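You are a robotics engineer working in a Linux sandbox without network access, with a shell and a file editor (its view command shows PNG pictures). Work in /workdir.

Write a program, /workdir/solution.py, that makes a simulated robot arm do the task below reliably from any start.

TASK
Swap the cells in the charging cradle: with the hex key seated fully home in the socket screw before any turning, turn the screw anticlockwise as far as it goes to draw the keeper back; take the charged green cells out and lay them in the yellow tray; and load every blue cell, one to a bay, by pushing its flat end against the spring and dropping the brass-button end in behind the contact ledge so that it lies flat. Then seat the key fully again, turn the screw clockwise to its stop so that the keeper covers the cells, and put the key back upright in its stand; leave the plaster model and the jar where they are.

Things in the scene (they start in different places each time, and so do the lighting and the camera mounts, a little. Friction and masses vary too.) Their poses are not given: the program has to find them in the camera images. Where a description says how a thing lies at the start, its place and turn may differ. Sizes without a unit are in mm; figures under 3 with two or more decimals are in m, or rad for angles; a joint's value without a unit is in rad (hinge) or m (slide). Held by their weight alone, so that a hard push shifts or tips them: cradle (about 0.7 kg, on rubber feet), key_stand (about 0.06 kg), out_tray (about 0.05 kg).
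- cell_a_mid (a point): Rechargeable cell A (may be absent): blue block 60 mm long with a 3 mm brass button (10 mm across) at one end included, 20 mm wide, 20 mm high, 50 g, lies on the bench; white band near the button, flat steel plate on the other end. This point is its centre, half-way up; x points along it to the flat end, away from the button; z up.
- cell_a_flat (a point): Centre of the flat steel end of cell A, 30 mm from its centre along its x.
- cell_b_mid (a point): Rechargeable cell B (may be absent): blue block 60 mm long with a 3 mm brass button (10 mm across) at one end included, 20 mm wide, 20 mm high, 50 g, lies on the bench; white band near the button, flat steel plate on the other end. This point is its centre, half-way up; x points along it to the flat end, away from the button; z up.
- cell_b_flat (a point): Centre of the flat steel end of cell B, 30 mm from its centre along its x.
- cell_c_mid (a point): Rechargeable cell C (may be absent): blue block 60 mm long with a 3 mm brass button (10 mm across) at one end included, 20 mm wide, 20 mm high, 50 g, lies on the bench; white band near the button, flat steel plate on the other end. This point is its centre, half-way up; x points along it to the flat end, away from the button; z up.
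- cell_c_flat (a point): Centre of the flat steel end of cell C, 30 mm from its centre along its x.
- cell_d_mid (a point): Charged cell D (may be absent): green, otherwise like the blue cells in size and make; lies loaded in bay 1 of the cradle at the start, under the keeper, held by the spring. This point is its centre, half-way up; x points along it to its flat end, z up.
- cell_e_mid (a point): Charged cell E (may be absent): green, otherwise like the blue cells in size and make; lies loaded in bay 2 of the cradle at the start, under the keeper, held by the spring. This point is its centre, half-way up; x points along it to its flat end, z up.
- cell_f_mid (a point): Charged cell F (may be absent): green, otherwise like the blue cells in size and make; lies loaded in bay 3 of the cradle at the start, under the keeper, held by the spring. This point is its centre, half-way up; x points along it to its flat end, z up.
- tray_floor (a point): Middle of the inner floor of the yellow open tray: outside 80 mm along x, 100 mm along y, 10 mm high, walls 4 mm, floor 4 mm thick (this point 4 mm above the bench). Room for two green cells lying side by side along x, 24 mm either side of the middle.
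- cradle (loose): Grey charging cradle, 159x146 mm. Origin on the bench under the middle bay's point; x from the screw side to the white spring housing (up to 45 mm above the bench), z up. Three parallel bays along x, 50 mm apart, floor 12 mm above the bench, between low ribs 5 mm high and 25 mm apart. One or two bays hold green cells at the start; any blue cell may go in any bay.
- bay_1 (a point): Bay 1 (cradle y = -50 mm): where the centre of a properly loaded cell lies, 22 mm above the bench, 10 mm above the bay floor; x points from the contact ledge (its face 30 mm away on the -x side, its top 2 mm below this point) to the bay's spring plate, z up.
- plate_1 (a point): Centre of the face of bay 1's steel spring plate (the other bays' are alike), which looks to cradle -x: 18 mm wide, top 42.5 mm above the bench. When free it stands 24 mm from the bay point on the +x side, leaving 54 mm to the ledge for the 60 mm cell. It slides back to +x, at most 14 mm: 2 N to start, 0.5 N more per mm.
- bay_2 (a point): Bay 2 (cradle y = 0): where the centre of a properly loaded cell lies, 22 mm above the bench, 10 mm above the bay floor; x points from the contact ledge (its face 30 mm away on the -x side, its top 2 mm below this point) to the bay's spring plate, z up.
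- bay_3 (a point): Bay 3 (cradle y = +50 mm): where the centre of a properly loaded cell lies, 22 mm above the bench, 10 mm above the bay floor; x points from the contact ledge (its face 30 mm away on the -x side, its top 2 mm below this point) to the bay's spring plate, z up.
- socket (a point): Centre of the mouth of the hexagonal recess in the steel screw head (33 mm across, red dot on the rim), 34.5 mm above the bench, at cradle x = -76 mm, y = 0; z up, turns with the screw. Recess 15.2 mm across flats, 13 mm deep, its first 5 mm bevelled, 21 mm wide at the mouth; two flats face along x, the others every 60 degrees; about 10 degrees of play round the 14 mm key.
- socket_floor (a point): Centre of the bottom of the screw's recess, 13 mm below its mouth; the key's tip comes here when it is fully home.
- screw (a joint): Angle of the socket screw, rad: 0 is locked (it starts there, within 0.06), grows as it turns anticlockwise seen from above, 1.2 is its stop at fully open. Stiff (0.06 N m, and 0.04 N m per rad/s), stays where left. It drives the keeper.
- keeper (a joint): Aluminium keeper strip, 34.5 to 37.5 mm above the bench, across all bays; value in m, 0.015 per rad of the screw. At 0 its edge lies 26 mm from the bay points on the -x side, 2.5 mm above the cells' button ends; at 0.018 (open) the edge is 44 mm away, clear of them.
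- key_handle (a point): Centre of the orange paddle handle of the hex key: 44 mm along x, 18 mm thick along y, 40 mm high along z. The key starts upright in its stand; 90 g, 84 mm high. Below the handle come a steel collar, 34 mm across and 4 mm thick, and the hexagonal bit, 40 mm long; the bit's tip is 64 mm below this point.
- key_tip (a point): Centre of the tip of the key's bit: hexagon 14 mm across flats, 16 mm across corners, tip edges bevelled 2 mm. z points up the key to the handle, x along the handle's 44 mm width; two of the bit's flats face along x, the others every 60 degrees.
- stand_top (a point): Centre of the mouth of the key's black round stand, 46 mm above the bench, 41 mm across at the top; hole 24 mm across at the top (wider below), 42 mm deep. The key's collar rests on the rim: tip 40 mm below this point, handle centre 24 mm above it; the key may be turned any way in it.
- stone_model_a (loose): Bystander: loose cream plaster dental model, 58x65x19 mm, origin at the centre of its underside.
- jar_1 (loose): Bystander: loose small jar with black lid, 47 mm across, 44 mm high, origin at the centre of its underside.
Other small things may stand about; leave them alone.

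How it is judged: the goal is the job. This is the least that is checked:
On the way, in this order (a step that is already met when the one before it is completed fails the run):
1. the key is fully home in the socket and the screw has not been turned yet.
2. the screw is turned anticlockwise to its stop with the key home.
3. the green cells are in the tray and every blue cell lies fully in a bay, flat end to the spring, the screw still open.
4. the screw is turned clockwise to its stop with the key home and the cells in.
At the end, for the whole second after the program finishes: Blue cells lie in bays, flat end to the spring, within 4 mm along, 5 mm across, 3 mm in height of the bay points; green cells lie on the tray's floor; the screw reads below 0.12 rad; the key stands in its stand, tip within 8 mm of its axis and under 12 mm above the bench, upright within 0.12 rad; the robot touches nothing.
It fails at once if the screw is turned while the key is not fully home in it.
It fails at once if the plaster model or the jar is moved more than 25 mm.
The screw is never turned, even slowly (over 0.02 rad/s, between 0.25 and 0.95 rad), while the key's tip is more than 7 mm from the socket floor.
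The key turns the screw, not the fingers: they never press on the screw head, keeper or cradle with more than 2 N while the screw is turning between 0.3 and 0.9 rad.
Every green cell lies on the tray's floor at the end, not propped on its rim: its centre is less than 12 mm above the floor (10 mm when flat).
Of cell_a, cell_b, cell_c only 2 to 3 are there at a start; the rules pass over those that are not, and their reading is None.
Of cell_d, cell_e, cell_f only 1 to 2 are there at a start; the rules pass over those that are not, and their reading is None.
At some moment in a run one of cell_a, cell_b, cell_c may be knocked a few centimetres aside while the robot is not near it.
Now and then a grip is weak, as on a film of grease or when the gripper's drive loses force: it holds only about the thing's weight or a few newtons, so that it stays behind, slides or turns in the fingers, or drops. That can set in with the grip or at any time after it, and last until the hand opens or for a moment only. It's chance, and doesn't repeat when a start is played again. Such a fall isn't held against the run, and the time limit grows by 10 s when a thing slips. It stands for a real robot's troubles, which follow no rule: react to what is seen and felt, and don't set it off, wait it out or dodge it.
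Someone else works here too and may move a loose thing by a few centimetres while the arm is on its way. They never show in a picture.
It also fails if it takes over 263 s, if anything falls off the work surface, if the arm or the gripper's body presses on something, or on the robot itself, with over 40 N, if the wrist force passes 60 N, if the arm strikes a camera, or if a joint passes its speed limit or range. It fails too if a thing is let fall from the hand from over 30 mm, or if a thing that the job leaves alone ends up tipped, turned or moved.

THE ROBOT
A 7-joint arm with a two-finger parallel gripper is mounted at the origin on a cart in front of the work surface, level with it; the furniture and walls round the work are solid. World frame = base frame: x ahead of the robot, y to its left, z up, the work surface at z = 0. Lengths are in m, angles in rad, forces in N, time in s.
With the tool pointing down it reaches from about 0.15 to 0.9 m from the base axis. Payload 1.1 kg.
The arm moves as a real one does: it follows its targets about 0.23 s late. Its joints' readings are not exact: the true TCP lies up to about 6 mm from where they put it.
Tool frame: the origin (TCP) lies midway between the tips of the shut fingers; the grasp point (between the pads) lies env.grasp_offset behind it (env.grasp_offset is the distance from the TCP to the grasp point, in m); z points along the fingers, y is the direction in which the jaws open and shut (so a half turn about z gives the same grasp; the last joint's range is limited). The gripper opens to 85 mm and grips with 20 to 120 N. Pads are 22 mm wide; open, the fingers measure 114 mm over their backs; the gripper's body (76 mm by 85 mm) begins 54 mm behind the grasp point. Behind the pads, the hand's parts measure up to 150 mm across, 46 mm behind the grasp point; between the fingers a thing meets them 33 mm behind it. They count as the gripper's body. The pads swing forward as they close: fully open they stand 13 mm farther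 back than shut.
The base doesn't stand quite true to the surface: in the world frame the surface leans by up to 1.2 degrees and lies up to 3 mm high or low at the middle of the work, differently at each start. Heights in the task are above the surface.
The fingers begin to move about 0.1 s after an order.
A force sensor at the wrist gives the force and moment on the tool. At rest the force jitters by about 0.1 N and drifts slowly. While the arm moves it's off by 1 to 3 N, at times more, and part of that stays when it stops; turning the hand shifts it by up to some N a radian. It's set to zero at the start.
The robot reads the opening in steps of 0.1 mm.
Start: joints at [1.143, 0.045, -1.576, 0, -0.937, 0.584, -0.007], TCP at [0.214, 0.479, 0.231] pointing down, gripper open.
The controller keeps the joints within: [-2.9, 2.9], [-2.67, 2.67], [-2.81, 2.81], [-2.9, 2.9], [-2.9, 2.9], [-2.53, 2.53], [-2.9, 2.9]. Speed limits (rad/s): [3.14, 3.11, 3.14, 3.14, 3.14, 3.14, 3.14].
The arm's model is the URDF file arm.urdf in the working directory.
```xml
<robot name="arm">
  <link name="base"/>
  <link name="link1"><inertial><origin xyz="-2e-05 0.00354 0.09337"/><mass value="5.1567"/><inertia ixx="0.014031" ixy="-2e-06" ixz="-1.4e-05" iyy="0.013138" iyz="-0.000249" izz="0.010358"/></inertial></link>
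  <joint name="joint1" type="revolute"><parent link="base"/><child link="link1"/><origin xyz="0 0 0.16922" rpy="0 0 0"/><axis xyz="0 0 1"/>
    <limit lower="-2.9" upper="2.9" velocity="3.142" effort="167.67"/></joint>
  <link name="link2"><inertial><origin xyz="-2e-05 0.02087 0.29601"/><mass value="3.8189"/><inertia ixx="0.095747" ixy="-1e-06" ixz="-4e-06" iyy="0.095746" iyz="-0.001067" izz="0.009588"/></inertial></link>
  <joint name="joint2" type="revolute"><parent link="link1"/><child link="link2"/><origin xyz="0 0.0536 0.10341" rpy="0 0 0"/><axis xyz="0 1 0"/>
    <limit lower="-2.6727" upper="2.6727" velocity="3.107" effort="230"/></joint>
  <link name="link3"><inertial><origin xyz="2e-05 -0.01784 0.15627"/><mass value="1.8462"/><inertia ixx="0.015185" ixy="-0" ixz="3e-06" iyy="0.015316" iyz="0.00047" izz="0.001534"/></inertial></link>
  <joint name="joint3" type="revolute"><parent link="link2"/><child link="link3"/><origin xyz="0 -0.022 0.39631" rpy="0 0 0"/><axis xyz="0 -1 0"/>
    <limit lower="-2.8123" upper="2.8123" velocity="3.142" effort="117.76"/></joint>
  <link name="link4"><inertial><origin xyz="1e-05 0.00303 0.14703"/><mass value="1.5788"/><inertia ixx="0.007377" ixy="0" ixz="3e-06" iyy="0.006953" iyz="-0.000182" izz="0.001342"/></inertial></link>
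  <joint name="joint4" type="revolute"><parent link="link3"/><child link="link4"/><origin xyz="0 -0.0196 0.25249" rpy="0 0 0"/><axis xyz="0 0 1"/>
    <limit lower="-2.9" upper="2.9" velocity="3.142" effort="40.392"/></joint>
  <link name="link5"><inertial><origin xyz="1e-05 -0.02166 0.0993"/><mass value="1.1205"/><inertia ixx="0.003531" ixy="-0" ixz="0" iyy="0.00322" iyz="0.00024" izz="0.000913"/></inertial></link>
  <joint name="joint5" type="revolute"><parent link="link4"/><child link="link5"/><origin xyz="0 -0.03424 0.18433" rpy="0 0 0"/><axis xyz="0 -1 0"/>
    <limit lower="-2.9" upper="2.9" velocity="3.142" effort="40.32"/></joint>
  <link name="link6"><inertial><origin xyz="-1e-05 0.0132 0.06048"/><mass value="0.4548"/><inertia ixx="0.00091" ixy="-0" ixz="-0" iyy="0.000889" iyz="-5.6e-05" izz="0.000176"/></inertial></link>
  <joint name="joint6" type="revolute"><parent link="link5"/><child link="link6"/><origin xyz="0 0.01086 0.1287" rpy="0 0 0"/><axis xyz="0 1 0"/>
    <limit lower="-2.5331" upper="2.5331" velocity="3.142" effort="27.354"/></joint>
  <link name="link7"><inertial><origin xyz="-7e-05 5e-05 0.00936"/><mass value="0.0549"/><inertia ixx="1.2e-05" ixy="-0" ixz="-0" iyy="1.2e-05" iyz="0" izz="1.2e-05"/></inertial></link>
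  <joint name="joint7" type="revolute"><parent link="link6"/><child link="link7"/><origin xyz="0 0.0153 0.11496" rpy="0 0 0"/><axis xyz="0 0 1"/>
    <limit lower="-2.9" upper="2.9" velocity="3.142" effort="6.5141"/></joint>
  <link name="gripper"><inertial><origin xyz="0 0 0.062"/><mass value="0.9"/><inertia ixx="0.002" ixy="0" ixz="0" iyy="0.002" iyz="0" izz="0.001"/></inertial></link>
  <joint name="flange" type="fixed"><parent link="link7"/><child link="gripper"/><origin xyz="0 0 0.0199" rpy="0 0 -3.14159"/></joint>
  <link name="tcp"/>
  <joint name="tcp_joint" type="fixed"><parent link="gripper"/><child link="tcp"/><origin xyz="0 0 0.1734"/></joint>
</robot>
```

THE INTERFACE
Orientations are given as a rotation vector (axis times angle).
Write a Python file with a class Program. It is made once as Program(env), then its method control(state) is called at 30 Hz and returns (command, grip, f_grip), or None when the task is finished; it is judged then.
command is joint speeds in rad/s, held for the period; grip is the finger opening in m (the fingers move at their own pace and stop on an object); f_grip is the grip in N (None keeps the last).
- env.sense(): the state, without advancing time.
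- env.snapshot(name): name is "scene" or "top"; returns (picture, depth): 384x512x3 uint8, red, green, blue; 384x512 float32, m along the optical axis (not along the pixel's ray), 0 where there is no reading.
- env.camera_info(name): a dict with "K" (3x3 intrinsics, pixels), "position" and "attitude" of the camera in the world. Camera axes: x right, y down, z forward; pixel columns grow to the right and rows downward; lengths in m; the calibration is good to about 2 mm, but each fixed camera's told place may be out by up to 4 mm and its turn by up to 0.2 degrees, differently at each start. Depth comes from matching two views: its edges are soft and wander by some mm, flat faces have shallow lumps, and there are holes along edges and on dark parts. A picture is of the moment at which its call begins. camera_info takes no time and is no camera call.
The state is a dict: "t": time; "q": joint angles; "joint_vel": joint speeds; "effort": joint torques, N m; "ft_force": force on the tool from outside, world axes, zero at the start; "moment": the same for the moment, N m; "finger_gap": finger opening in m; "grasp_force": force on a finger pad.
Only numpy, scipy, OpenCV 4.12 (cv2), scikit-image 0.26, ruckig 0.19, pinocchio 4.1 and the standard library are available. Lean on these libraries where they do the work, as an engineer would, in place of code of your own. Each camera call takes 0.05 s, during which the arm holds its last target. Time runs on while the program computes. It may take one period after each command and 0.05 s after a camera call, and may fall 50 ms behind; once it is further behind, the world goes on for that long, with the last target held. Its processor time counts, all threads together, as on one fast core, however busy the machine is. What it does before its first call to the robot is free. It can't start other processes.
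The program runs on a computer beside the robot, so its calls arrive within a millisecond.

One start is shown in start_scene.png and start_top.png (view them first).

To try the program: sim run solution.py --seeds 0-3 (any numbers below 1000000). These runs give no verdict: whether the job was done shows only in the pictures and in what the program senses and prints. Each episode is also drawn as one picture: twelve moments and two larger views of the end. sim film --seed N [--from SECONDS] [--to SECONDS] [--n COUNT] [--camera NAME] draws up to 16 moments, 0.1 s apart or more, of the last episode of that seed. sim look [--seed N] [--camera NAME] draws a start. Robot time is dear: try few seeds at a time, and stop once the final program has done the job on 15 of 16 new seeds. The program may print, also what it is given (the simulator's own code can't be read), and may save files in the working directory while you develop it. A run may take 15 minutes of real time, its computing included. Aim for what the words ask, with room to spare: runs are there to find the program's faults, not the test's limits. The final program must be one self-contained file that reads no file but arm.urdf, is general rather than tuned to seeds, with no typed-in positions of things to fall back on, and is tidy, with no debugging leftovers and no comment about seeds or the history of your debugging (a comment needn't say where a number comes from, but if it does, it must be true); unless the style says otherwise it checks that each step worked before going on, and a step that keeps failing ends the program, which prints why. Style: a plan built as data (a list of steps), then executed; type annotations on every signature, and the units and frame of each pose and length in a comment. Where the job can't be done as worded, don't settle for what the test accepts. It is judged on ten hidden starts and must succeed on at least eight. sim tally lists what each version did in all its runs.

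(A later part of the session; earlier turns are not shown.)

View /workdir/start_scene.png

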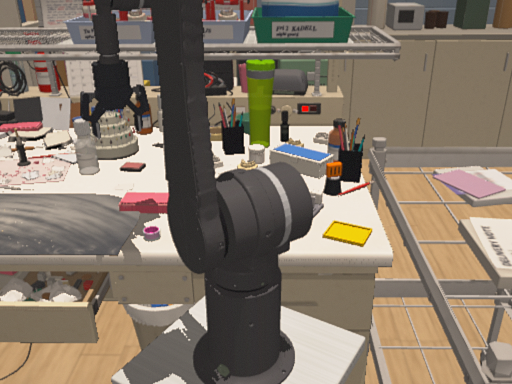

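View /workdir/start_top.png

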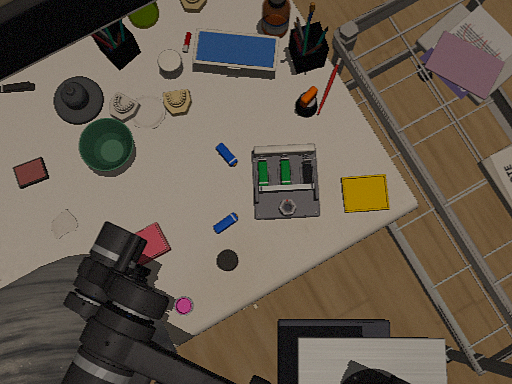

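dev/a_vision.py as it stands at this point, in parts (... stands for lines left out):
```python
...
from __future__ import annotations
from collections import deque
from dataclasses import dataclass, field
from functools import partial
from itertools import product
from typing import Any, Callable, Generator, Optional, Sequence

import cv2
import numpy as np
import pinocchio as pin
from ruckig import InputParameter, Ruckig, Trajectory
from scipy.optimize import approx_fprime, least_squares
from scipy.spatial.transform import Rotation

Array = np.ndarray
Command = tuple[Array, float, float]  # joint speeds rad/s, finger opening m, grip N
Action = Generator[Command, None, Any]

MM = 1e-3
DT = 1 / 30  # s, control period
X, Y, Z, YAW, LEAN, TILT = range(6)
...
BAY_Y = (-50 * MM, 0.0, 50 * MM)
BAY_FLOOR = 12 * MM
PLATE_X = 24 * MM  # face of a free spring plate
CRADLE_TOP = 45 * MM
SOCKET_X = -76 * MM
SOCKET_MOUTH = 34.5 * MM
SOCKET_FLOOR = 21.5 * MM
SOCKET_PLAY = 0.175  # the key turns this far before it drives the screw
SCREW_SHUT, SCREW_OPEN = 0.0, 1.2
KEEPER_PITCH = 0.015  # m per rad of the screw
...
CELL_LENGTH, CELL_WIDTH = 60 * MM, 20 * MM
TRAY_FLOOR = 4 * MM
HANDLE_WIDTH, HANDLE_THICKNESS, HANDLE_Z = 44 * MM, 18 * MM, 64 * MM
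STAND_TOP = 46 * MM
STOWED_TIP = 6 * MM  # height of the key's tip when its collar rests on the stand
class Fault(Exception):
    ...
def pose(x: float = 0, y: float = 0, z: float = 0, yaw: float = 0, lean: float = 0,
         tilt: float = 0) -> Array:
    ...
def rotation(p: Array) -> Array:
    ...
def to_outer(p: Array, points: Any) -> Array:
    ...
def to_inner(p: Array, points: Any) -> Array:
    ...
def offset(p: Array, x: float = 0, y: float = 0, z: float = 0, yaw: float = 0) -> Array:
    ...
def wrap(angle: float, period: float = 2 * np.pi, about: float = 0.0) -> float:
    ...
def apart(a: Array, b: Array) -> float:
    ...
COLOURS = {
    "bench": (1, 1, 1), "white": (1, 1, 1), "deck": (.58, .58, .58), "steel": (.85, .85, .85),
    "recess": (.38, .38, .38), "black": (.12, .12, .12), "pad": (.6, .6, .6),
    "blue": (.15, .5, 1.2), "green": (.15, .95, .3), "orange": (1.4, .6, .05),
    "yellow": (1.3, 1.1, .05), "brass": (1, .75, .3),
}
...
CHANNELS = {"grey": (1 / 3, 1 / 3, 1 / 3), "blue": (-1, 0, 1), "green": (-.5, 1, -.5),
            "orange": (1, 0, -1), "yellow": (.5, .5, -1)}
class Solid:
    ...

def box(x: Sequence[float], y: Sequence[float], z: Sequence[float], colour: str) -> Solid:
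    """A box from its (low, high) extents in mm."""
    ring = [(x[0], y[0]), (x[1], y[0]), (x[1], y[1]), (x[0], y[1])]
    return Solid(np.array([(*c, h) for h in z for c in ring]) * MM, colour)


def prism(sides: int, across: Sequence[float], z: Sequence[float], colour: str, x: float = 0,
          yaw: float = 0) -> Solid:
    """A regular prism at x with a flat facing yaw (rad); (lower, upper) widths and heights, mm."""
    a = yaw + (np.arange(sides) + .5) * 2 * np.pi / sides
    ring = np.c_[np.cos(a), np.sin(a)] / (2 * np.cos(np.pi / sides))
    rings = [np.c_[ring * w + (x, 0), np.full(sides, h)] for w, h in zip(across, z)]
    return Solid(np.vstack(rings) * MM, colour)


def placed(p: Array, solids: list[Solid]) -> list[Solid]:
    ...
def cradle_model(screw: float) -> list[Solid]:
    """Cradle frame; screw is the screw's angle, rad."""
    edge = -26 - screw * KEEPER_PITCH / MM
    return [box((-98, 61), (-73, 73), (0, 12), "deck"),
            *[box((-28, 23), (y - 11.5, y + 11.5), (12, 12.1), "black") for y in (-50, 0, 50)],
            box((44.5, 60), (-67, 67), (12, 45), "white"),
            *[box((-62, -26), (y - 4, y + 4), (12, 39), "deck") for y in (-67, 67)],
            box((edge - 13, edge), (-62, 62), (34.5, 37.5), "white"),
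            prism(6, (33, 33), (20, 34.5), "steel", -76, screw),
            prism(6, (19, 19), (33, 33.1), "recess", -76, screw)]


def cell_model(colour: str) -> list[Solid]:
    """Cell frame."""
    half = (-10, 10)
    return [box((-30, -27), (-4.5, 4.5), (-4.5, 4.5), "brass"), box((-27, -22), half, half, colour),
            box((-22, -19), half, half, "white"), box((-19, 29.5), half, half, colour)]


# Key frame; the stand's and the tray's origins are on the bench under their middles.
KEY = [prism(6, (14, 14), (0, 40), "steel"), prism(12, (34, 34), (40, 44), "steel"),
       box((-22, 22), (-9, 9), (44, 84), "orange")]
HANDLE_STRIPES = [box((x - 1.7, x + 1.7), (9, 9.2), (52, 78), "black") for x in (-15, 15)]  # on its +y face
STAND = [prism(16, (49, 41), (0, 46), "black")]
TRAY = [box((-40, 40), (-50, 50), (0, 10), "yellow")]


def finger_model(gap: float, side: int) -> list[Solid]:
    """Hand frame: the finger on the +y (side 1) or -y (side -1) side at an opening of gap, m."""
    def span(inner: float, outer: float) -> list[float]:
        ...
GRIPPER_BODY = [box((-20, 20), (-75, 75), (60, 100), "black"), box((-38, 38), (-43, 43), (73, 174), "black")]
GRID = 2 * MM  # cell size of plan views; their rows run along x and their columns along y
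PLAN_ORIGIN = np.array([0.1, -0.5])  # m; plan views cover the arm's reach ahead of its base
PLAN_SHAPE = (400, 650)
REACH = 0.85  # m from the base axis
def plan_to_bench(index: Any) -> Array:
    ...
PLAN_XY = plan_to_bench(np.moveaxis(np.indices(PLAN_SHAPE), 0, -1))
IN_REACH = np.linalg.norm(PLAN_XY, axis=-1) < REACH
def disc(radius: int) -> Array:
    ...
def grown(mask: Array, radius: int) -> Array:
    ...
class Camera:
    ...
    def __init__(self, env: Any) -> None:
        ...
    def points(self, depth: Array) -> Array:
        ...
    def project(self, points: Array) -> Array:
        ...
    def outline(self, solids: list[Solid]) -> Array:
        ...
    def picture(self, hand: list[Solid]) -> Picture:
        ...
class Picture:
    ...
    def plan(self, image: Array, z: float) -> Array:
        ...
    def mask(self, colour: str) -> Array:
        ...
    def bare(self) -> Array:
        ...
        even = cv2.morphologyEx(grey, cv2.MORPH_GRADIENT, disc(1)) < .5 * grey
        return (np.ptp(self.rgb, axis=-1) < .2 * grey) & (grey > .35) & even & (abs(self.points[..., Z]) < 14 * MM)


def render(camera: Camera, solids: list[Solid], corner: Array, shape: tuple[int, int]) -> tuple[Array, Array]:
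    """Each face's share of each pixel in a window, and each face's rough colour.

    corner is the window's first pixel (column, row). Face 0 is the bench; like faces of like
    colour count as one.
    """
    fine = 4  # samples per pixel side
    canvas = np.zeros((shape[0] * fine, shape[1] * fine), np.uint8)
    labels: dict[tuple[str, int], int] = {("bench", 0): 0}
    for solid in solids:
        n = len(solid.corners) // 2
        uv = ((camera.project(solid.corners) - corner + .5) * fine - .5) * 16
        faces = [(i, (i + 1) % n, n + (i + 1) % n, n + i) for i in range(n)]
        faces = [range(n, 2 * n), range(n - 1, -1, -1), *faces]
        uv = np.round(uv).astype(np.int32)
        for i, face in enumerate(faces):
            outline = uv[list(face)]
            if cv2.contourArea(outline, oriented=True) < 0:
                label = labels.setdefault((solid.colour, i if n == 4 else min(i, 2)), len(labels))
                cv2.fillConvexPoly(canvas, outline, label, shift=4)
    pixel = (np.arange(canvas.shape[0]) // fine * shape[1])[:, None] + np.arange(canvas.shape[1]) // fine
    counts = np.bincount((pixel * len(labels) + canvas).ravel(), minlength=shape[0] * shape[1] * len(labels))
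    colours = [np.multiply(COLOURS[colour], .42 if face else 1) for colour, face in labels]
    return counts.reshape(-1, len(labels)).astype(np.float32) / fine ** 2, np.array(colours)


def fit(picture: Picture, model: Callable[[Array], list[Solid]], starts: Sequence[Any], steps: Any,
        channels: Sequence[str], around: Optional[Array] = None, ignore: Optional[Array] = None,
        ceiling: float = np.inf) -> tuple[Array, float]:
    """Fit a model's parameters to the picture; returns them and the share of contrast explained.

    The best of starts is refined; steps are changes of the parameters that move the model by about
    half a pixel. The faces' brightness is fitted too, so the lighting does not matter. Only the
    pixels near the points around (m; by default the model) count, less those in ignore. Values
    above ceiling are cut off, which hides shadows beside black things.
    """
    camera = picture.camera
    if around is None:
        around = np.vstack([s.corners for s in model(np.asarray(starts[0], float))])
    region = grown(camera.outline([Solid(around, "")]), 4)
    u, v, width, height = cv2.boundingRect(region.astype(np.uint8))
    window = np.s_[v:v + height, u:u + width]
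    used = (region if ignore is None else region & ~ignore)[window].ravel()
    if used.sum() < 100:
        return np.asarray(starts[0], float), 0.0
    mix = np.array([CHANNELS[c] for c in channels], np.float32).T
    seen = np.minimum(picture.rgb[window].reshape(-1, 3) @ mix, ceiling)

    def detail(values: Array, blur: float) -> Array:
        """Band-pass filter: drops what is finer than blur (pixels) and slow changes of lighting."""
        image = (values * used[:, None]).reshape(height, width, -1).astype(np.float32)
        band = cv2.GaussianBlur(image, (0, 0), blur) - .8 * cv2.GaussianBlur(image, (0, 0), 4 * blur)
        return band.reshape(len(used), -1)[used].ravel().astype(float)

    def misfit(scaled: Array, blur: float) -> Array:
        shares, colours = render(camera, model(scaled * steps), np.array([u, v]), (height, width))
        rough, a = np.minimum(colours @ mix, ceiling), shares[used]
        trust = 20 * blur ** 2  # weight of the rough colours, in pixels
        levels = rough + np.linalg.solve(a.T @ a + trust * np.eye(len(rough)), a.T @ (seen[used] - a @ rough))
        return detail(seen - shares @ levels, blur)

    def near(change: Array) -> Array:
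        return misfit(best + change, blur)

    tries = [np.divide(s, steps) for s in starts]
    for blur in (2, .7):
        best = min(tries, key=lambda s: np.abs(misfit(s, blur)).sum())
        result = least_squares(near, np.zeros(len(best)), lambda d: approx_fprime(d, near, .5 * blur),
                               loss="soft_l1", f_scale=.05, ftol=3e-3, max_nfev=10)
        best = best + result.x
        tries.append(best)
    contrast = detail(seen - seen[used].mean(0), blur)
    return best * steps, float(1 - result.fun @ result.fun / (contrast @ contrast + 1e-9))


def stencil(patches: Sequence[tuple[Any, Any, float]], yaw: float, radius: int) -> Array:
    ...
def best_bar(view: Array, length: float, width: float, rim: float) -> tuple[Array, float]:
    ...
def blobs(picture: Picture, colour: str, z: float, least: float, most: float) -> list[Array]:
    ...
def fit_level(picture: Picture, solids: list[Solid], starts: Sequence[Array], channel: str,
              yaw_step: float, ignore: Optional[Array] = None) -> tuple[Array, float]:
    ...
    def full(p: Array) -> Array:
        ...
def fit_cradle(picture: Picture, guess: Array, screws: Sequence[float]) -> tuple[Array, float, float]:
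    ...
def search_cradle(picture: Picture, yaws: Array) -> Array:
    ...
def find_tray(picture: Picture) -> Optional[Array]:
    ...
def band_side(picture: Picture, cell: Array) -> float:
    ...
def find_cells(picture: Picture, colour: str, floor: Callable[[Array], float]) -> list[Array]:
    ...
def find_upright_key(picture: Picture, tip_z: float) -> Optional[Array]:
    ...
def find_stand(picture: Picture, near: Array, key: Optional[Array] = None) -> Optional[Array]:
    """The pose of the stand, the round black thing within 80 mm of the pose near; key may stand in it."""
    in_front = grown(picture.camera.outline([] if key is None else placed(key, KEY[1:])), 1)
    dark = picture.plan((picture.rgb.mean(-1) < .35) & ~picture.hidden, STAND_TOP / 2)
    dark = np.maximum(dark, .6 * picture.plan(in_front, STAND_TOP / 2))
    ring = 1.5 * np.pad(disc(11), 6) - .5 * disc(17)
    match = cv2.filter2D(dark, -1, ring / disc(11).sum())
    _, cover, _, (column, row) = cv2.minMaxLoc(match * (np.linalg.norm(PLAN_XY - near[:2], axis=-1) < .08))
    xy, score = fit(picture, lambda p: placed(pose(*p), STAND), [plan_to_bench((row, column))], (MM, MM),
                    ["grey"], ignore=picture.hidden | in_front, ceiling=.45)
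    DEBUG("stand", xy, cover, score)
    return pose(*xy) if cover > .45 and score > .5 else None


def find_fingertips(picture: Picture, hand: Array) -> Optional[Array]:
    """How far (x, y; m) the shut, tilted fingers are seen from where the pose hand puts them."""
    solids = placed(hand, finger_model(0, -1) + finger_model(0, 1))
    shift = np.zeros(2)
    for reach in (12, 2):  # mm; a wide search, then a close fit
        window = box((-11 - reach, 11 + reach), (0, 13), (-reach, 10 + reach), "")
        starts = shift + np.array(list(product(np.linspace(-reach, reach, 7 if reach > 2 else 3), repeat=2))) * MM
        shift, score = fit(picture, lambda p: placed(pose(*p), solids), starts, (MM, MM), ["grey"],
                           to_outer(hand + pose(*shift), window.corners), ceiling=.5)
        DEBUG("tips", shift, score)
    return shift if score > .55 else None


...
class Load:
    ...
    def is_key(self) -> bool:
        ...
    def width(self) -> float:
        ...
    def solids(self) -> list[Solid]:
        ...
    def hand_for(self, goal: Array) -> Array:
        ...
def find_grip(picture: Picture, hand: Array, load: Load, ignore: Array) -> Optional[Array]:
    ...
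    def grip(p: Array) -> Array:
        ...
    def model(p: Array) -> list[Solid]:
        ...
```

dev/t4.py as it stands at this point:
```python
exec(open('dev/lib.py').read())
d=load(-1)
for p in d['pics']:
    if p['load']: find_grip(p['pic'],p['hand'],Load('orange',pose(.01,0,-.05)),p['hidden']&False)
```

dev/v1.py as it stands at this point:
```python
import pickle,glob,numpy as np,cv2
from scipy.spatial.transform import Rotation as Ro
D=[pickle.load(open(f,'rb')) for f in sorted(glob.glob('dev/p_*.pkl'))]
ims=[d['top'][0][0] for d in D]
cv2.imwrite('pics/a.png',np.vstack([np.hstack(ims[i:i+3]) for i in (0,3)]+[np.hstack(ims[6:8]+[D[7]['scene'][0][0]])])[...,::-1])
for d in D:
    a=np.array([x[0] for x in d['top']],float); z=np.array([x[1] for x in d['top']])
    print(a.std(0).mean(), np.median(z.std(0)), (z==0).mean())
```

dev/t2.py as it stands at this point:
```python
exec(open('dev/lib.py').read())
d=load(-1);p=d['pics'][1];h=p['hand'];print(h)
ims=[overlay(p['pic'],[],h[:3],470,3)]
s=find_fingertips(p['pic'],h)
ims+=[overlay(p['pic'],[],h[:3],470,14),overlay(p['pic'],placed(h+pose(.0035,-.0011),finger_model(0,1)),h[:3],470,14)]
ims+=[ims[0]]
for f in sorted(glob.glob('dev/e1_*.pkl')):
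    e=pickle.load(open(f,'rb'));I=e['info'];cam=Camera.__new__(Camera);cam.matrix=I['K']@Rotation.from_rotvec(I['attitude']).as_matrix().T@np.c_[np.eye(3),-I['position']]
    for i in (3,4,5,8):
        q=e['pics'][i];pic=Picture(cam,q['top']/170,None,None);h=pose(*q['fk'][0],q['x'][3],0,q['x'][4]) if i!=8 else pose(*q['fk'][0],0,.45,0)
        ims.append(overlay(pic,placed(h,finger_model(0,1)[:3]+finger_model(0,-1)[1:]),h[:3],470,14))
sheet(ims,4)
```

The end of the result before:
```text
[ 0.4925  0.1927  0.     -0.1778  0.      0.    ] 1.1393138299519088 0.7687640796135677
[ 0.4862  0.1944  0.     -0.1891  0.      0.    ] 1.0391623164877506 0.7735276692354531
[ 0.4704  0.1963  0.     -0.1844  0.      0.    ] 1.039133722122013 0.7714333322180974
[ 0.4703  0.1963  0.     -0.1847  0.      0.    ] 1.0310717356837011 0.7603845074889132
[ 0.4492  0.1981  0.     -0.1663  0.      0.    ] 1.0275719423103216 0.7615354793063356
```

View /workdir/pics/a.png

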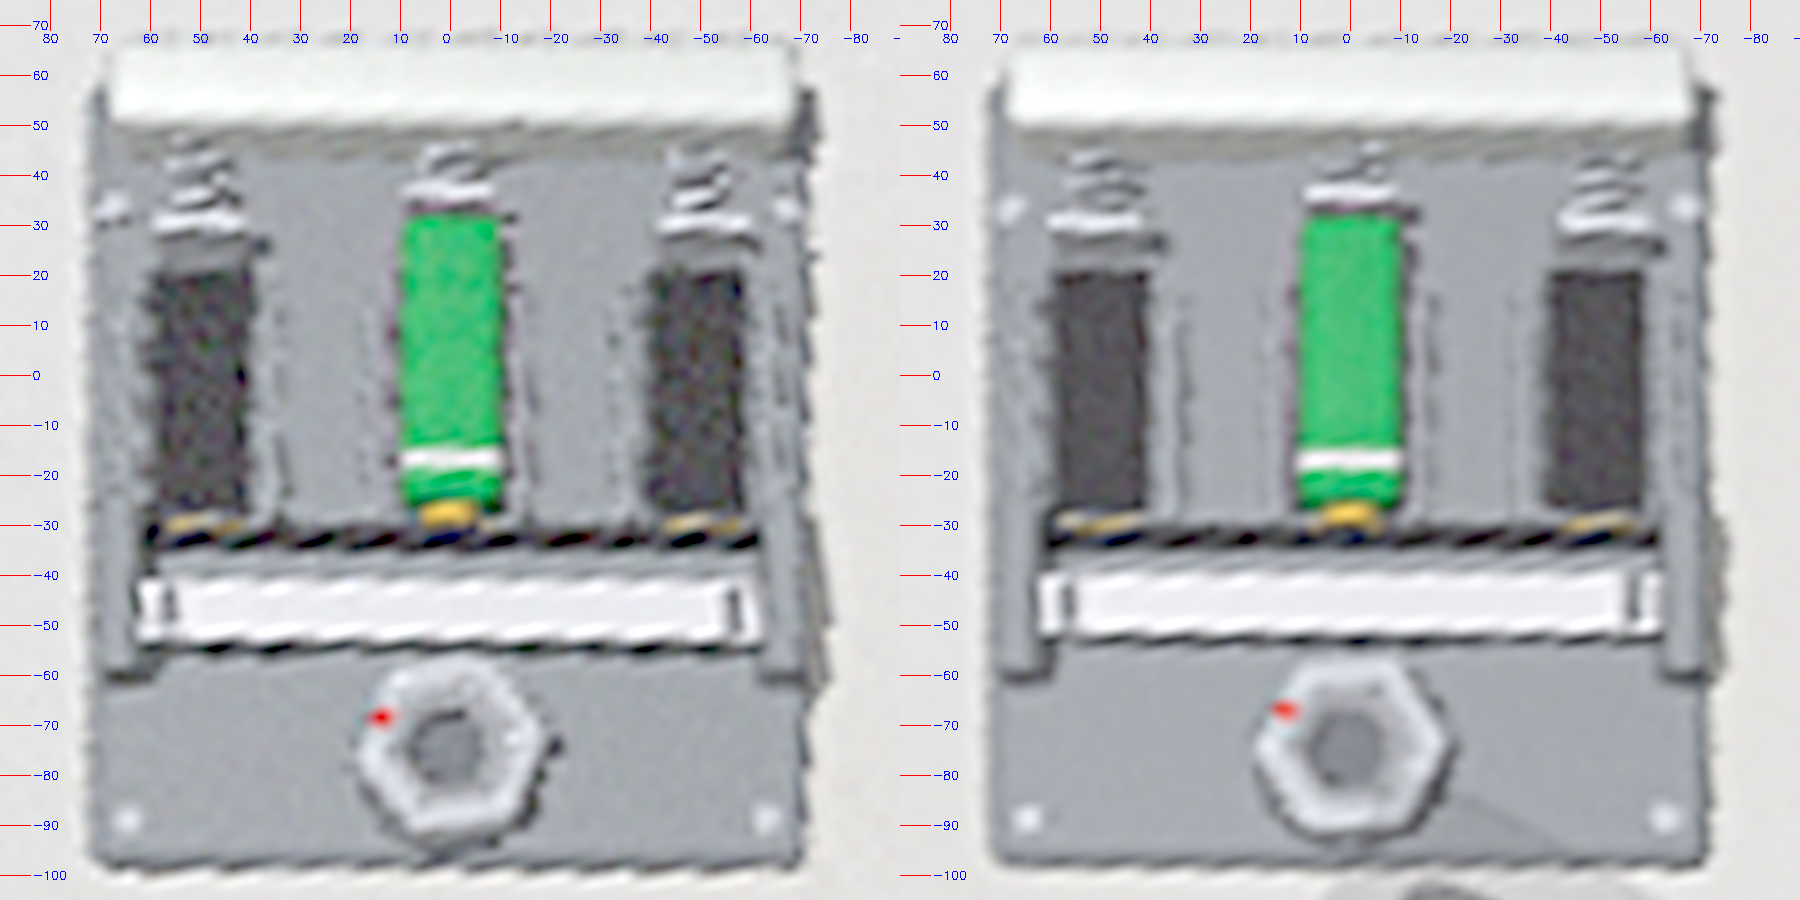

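```bash
cd /workdir; python - <<'E'
s=open('dev/a_vision.py').read()
s=s.replace('''            box((44.5, 60)''','''            box((-34.5, -30), (-62, 62), (12, 20), "black"),
            box((44.5, 60)''').replace("box((-28, 23), (y - 11.5, y + 11.5)","box((-25, 23), (y - 10.5, y + 10.5)")
a=s.index('    labels: dict[tuple');b=s.index('    pixel = (np.arange')
s=s[:a]+'''    labels = {("bench", 0, 0): 0}
    shades = [1.0]
    for solid in solids:
        n = len(solid.corners) // 2
        uv = np.round(((camera.project(solid.corners) - corner + .5) * fine - .5) * 16).astype(np.int32)
        sides = [[i, (i + 1) % n, n + (i + 1) % n, n + i] for i in range(n)]
        for face in [list(range(n, 2 * n)), list(range(n - 1, -1, -1)), *sides]:
            if cv2.contourArea(uv[face], oriented=True) < 0:
                (ax, ay, az), (bx, by, bz) = (solid.corners[face[1:3]] - solid.corners[face[0]]).tolist()
                nx, ny, nz = ay * bz - az * by, az * bx - ax * bz, ax * by - ay * bx
                up = max(nz, 0) / (nx * nx + ny * ny + nz * nz) ** .5
                facing = (solid.colour, round(3 * up), 0 if up > .9 else round(np.arctan2(ny, nx) * 2 / np.pi) % 4)
                if facing not in labels:
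                    labels[facing] = len(shades)
                    shades.append(.4 + .6 * up)
                cv2.fillConvexPoly(canvas, uv[face], labels[facing], shift=4)
'''+s[b:]
s=s.replace("colours = [np.multiply(COLOURS[colour], .42 if face else 1) for colour, face in labels]","colours = [np.multiply(COLOURS[facing[0]], shade) for facing, shade in zip(labels, shades)]")
s=s.replace("Face 0 is the bench; like faces of like\n    colour count as one.","Face 0 is the bench; faces of one colour\n    that look the same way count as one.")
s=s.replace('''def prism(''','''def bevelled(solid: Solid, by: float) -> list[Solid]:
    """A box with its upper edges cut off by a length in mm."""
    low, high = solid.corners[:4], solid.corners[4:]
    shoulder = high - (0, 0, by * MM)
    top = high - np.sign(high - high.mean(0)) * (by * MM, by * MM, 0)
    return [Solid(np.vstack([low, shoulder]), solid.colour), Solid(np.vstack([shoulder, top]), solid.colour)]


def prism(''')
s=s.replace('''       box((-22, 22), (-9, 9), (44, 84), "orange")]''','''       *bevelled(box((-22, 22), (-9, 9), (44, 84), "orange"), 3)]''')
open('dev/a_vision.py','w').write(s)
E
cat > dev/t6.py <<'E'
exec(open('dev/lib.py').read())
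import time
DEBUG=lambda *a:0
class Env:
    def __init__(s,info,fr): s.i=info;s.f=fr;s.n=0
    def camera_info(s,n): return s.i
    def snapshot(s,n): s.n+=1; return s.f[s.n%len(s.f)]
P=[]
for f in sorted(glob.glob('dev/p_*.pkl')):
    d=pickle.load(open(f,'rb'));cam=Camera(Env(d['top_info'],d['top']));P.append(cam.picture([]))
for by,z0,w in ((.01,44,22),(2,44,22),(3,44,22),(4,44,22),(3,50,22),(4,50,22),(3,50,21)):
    KEY[2:]=bevelled(box((-w,w),(-9,9),(z0,84),'orange'),by);E=[]
    for pic in P:
        k=find_upright_key(pic,.006);s=find_stand(pic,k,k);sc=fit_level(pic,KEY[2:],[k],'orange',.05)[1];E.append([*(k-s)[:2]*1e3,sc])
    print(by,z0,w,np.mean(E,0),np.std(E,0))
for pic in P:
    t=time.time();cr,sc,s=fit_cradle(pic,search_cradle(pic,np.linspace(-.3,.3,5)),[0,.6,1.2]);print(cr[:4],sc,s,time.time()-t,[to_inner(cr,c[:3])[:2]*1e3 for c in find_cells(pic,'green',lambda p:.012)])
for p in load(-1)['pics']:
    if p['t']>45 and abs(p['hand'][TILT])<.01:
        pic=p['pic'];print(fit_cradle(pic,search_cradle(pic,np.array([-.2,-.15])),[1.0,1.2]))
E
OMP_NUM_THREADS=1 python dev/t6.py
```

```text
0.01 44 22 [-1.2294  1.009   0.8375] [0.9111 0.5097 0.0199]
2 44 22 [-0.9006  1.2256  0.9127] [0.8402 0.5482 0.0125]
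Traceback (most recent call last):
  File "/workdir/dev/t6.py", line 14, in <module>
    k=find_upright_key(pic,.006);s=find_stand(pic,k,k);sc=fit_level(pic,KEY[2:],[k],'orange',.05)[1];E.append([*(k-s)[:2]*1e3,sc])
                                                                                                                 ~^~
TypeError: unsupported operand type(s) for -: 'float' and 'NoneType'
```

```bash
cd /workdir; python - <<'E'
s=open('dev/t6.py').read()
s=s.replace("for by,z0,w in (","DEBUG=lambda *a:print('   ',a) if a[0]=='stand' and by==3 and z0==44 else 0\nims=[]\nfor by,z0,w in (").replace("s=find_stand(pic,k,k);","s=find_stand(pic,k,k);s=k*np.nan if s is None else s;ims+=[overlay(pic,placed(k,KEY[1:])+placed(s if s[0]==s[0] else k,STAND),k[:3]+(0,0,.04),470,11)] if (by,z0)==(3,44) else [];").replace("np.mean(E,0),np.std(E,0))","np.nanmean(E,0),np.nanstd(E,0),np.round(E,1)[:,:2].T)")+"sheet(ims,4)\n"
open('dev/t6.py','w').write(s)
E
OMP_NUM_THREADS=1 python dev/t6.py
```

View /workdir/pics/a.png

```text
0.01 44 22 [-1.2294  1.009   0.8375] [0.9111 0.5097 0.0199] [[-1.9 -1.8  0.2 -1.5 -2.4  0.2 -1.8 -0.9]
 [ 1.1  0.9  0.1  1.9  0.6  0.9  1.   1.5]]
2 44 22 [-0.9006  1.2256  0.9127] [0.8402 0.5482 0.0125] [[-1.  -1.1  0.5  0.1 -2.2 -0.7 -1.9 -0.9]
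 [ 1.1  1.4  0.4  2.3  0.6  1.1  1.3  1.7]]
    ('stand', array([0.6728, 0.1502]), 0.7527098059654236, 0.9750739446705575)
    ('stand', array([0.6732, 0.256 ]), 0.7406920194625854, 0.9823384234455784)
    ('stand', array([0.6661, 0.2511]), 0.7470961809158325, 0.9810643540211759)
    ('stand', array([0.6248, 0.1864]), 0.7294615507125854, 0.9884856662600882)
    ('stand', array([0.6169, 0.2683]), 0.7147183418273926, 0.9904431864615707)
    ('stand', array([0.6673, 0.2381]), 0.714169442653656, 0.24876147488608735)
    ('stand', array([0.618 , 0.1802]), 0.7301865220069885, 0.9884539660313794)
    ('stand', array([0.6488, 0.1689]), 0.7214717268943787, 0.9848501132676065)
3 44 22 [0.562  1.2657 0.9071] [1.3857 0.8548 0.014 ] [[-0.4  2.7  1.8  1.3 -1.9  nan  0.2  0.3]
 [ 1.5  1.8  0.9  2.3  0.5  nan -0.3  2.1]]
4 44 22 [0.2462 1.2061 0.9011] [0.979  0.633  0.0111] [[ 0.1 -0.7  0.6  2.1 -0.8  nan  1.  -0.6]
 [ 1.4  1.3  1.7  2.3  0.7  nan  0.5  0.5]]
3 50 22 [-0.0786  1.3631  0.9161] [0.8765 0.5929 0.0145] [[-0.4  1.   0.9  0.8 -1.7 -0.3 -0.5 -0.5]
 [ 1.4  1.8  1.2  2.5  0.5  1.3  0.6  1.6]]
4 50 22 [0.0529 1.134  0.9063] [0.6074 0.6478 0.0142] [[-0.3  1.   0.1  1.  -0.8 -0.1 -0.  -0.5]
 [ 1.5  1.7  1.3  2.2  0.9  1.1 -0.1  0.6]]
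3 50 21 [-0.0793  1.1652  0.9381] [0.5615 0.4005 0.0111] [[-0.1  0.3  0.5  0.7 -0.9  nan -0.5 -0.5]
 [ 1.3  1.7  1.1  1.3  1.   nan  0.3  1.4]]
[0.5558 0.2461 0.     0.0345] -0.06615329463954751 0.7585682544255976 0.14840173721313477 [array([ 1.946 , 49.5449]), array([  2.091 , -49.6481])]
[ 0.4963  0.1936  0.     -0.1992] 0.04538157217999905 0.7872884168893779 0.17310428619384766 [array([0.5651, 0.5027])]
[0.5004 0.3144 0.     0.1777] -0.05907568901625727 0.8044691544815123 0.211073637008667 [array([  1.8987, -49.9364])]
[ 0.4968  0.1825  0.     -0.1613] 0.05499740520344098 0.6725478902678867 0.14396429061889648 [array([0.8543, 0.761 ])]
[ 0.4824  0.1982  0.     -0.1503] -0.0026826532961463398 0.7928888739803168 0.22483301162719727 [array([ 1.43 , 49.457])]
[ 0.4738  0.1892  0.     -0.0492] -0.07222963290494566 0.7105582965632078 0.2061443328857422 [array([1.4695, 0.2582]), array([ 2.1671, 49.452 ])]
[ 0.4787  0.1841  0.     -0.0863] -0.017403128231232207 0.7246591134590618 0.24236011505126953 [array([2.014 , 0.1846])]
[ 0.5235  0.2378  0.     -0.1072] -0.04993053805547469 0.8132880407402873 0.19682860374450684 [array([  1.8964, -49.6048]), array([1.3445, 0.0822])]
(array([ 0.4924,  0.1927,  0.    , -0.1773,  0.    ,  0.    ]), 1.1351901928912709, 0.8154642488295658)
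(array([ 0.4861,  0.1947,  0.    , -0.1887,  0.    ,  0.    ]), 1.0180335405872423, 0.8250836683907763)
(array([ 0.4703,  0.1965,  0.    , -0.1822,  0.    ,  0.    ]), 1.0410626850590088, 0.8202828736538964)
(array([ 0.4704,  0.1967,  0.    , -0.1796,  0.    ,  0.    ]), 1.0448271666031672, 0.8074011092077185)
(array([ 0.4492,  0.1982,  0.    , -0.1649,  0.    ,  0.    ]), 1.037196206933462, 0.8124590419520153)
```

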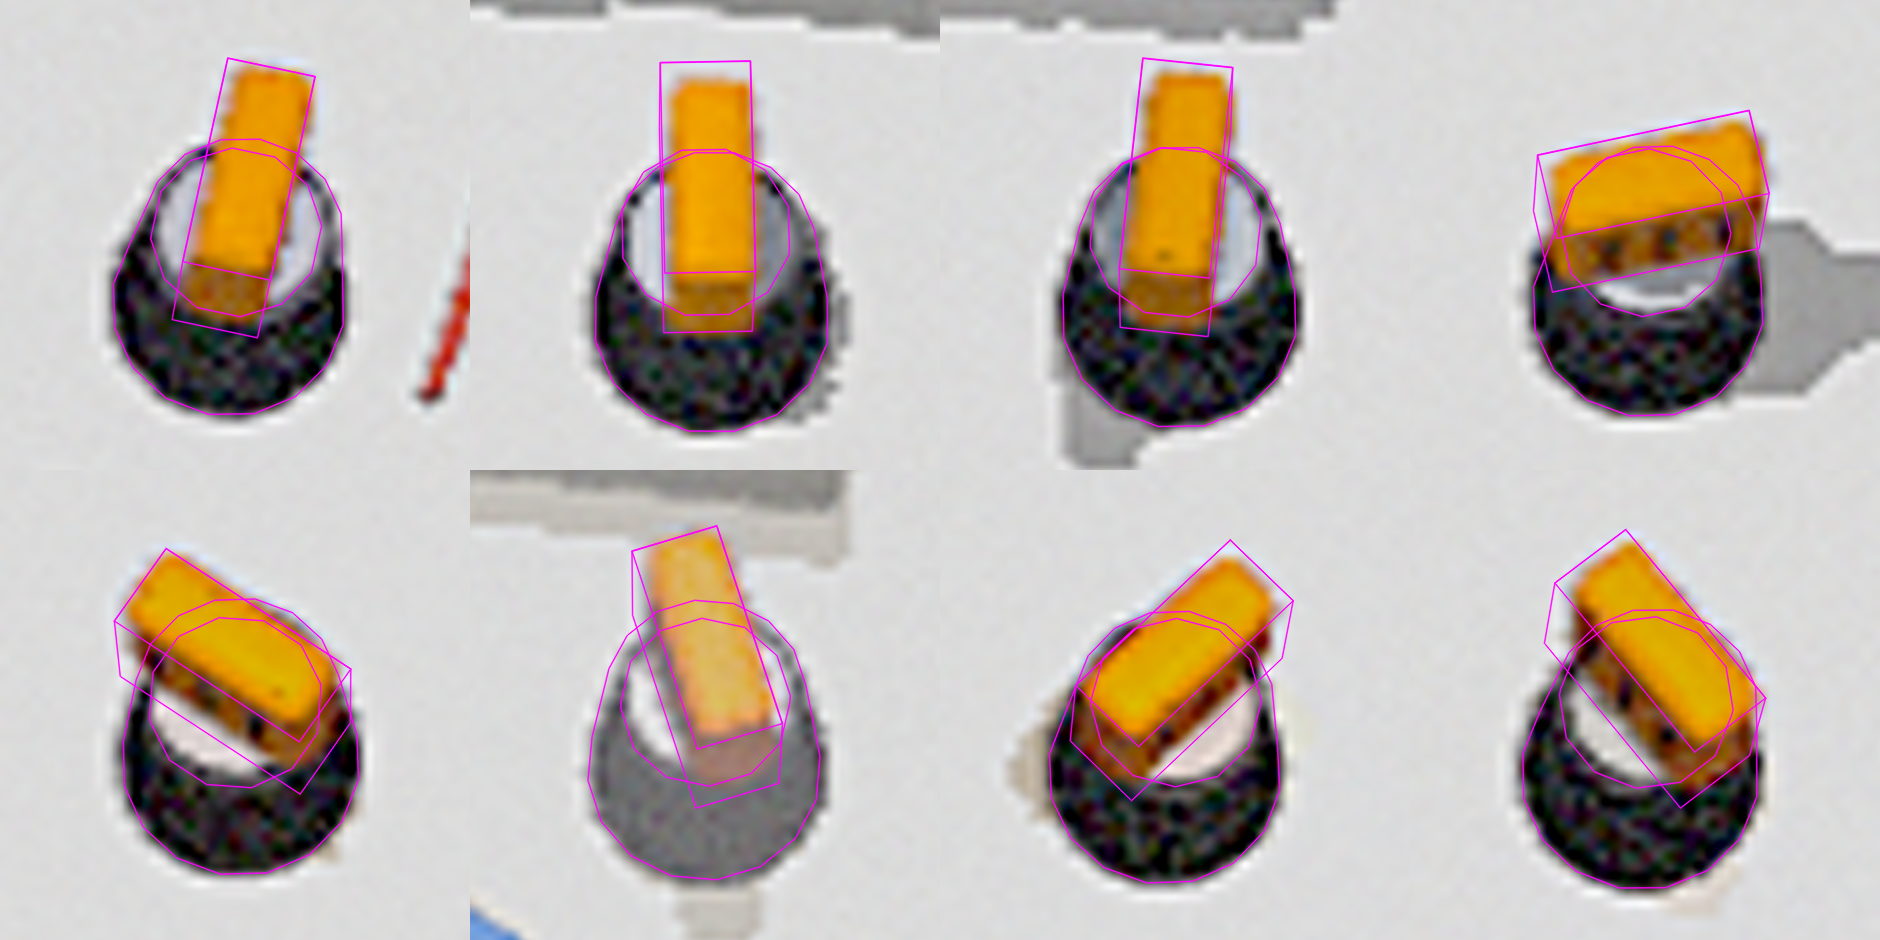

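```bash
cd /workdir; python - <<'E'
s=open('dev/a_vision.py').read()
s=s.replace('*bevelled(box((-22, 22), (-9, 9), (44, 84), "orange"), 3)]','*bevelled(box((-21, 21), (-8.3, 8.3), (46, 84), "orange"), 2.5)]')
s=s.replace("(9, 9.2), (52, 78)","(8.3, 8.5), (52, 78)")
s=s.replace("ceiling: float = np.inf) -> tuple","silhouette: bool = False) -> tuple")
s=s.replace('''less those in ignore. Values
    above ceiling are cut off, which hides shadows beside black things.''','''less those in ignore. For the
    silhouette of a black thing all that is much lighter counts as one, which hides its shadow.''')
s=s.replace('''    seen = np.minimum(picture.rgb[window].reshape(-1, 3) @ mix, ceiling)
''','''    seen = picture.rgb[window].reshape(-1, 3) @ mix
    ceiling = .42 if silhouette else np.inf
    if silhouette:
        seen = np.minimum(seen - np.percentile(seen[used], 8) + COLOURS["black"][0], ceiling)
''')
s=s.replace("ceiling=.45)","silhouette=True)").replace("ceiling=.5)","silhouette=True)")
s=s.replace('''    tries = [np''','''    def slopes(change: Array) -> Array:
        nudges = np.eye(len(change)) * .6 * blur
        return np.column_stack([near(change + n) - near(change - n) for n in nudges]) / (1.2 * blur)

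    tries = [np''').replace("lambda d: approx_fprime(d, near, .5 * blur),\n                               loss=\"soft_l1\", f_scale=.05, ftol=3e-3, max_nfev=10)","slopes, loss=\"soft_l1\", f_scale=.05,\n                               ftol=2e-3, max_nfev=7)").replace("import approx_fprime, least","import least")
s=s.replace("(picture.rgb.mean(-1) < .35)","(picture.rgb.mean(-1) < .38)")
open('dev/a_vision.py','w').write(s)
s=open('dev/t6.py').read()
import re
s=re.sub(r"for by,z0,w in \(.*\):","for by,z0,w in ((3,44,0),):",s).replace("KEY[2:]=bevelled(box((-w,w),(-9,9),(z0,84),'orange'),by);","")
s+='''
from skimage.registration import phase_cross_correlation as pc
for pic in P[:4]:
    print([[pc(*[cv2.Laplacian(cv2.GaussianBlur(pic.rgb[v:v+60,u:u+60,c],(0,0),.8),-1)*np.outer(np.hanning(60),np.hanning(60)) for c in (1,k)],upsample_factor=50,normalization=None)[0] for k in (0,2)] for u,v in ((50,70),(250,170),(400,200))])
'''
open('dev/t6.py','w').write(s)
E
OMP_NUM_THREADS=1 python dev/t6.py
```

```text
    ('stand', array([0.6625, 0.1515]), 0.7461154460906982, 0.2974121723734311)
    ('stand', array([0.6735, 0.2561]), 0.7332803606987, 0.9777064295984975)
    ('stand', array([0.6633, 0.251 ]), 0.744907021522522, 0.7928151635488744)
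    ('stand', array([0.6252, 0.1864]), 0.7361118793487549, 0.9766654480243375)
    ('stand', array([0.617 , 0.2682]), 0.7200755476951599, 0.9801475824374186)
    ('stand', array([0.6766, 0.2369]), 0.7462242841720581, 0.9605728373632973)
    ('stand', array([0.6141, 0.18  ]), 0.7263888716697693, 0.6740808592805625)
    ('stand', array([0.649 , 0.1688]), 0.7226575016975403, 0.9762402014992326)
3 44 0 [0.6929 0.7654 0.9637] [1.6    0.2748 0.0082] [[ nan  0.3  3.2 -0.2 -0.9  0.2  3.1 -0.8]
 [ nan  0.6  0.3  1.2  1.   0.9  0.6  0.8]]
[0.5559 0.2462 0.     0.0351] -0.04983536969138146 0.763036375135567 0.16607141494750977 [array([ 1.6426, 49.5173]), array([  1.3766, -49.6062])]
[ 0.495   0.194   0.     -0.1954] -0.07766512494807938 0.8103443468340656 0.21004176139831543 [array([2.1897, 0.4787])]
[0.5006 0.3144 0.     0.1784] -0.03594073196567956 0.8039013413052859 0.21703290939331055 [array([  1.5006, -49.9228])]
[ 0.4969  0.1827  0.     -0.1615] 0.06822838993090764 0.6701822473487056 0.153519868850708 [array([0.6894, 0.5721])]
[ 0.4821  0.1982  0.     -0.1502] -0.06774613223032543 0.7939656824378722 0.18198108673095703 [array([ 1.6905, 49.4568])]
[ 0.4739  0.189   0.     -0.0512] -0.04811561079250425 0.7120092990232786 0.20717239379882812 [array([1.6345, 0.4134]), array([ 1.6563, 49.521 ])]
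[ 0.4784  0.184   0.     -0.0882] -0.06406803523621253 0.7367902317621939 0.18589305877685547 [array([2.2591, 0.2246])]
[ 0.5236  0.2377  0.     -0.1068] -0.057310407429171754 0.8124807519982368 0.20667314529418945 [array([  1.9411, -49.5545]), array([2.0983, 0.0581])]
(array([ 0.4923,  0.1927,  0.    , -0.1791,  0.    ,  0.    ]), 1.1402000569081798, 0.8150783324431612)
(array([ 0.4861,  0.1946,  0.    , -0.1896,  0.    ,  0.    ]), 1.0241496001698869, 0.8260615438481278)
(array([ 0.4703,  0.1964,  0.    , -0.1831,  0.    ,  0.    ]), 1.044136460511387, 0.8208068761096075)
(array([ 0.4703,  0.1965,  0.    , -0.1821,  0.    ,  0.    ]), 1.026195276928989, 0.8101014621266857)
(array([ 0.4492,  0.1982,  0.    , -0.1651,  0.    ,  0.    ]), 1.037461973275521, 0.8135429394106162)
[[array([0.  , 0.02]), array([0.02, 0.  ])], [array([0., 0.]), array([-0.02, -0.02])], [array([ 0.12, -0.18]), array([-0.1 ,  0.18])]]
[[array([0., 0.]), array([0.  , 0.02])], [array([ 0.  , -0.06]), array([ 0.  , -0.04])], [array([ 0.1 , -0.18]), array([-0.1 ,  0.14])]]
[[array([0.02, 0.02]), array([ 0.  , -0.02])], [array([0.02, 0.02]), array([ 0.  , -0.02])], [array([ 0.14, -0.26]), array([-0.14,  0.16])]]
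[[array([0., 0.]), array([ 0.02, -0.02])], [array([ 0.  , -0.02]), array([0., 0.])], [array([ 0.18, -0.28]), array([-0.16,  0.2 ])]]
```

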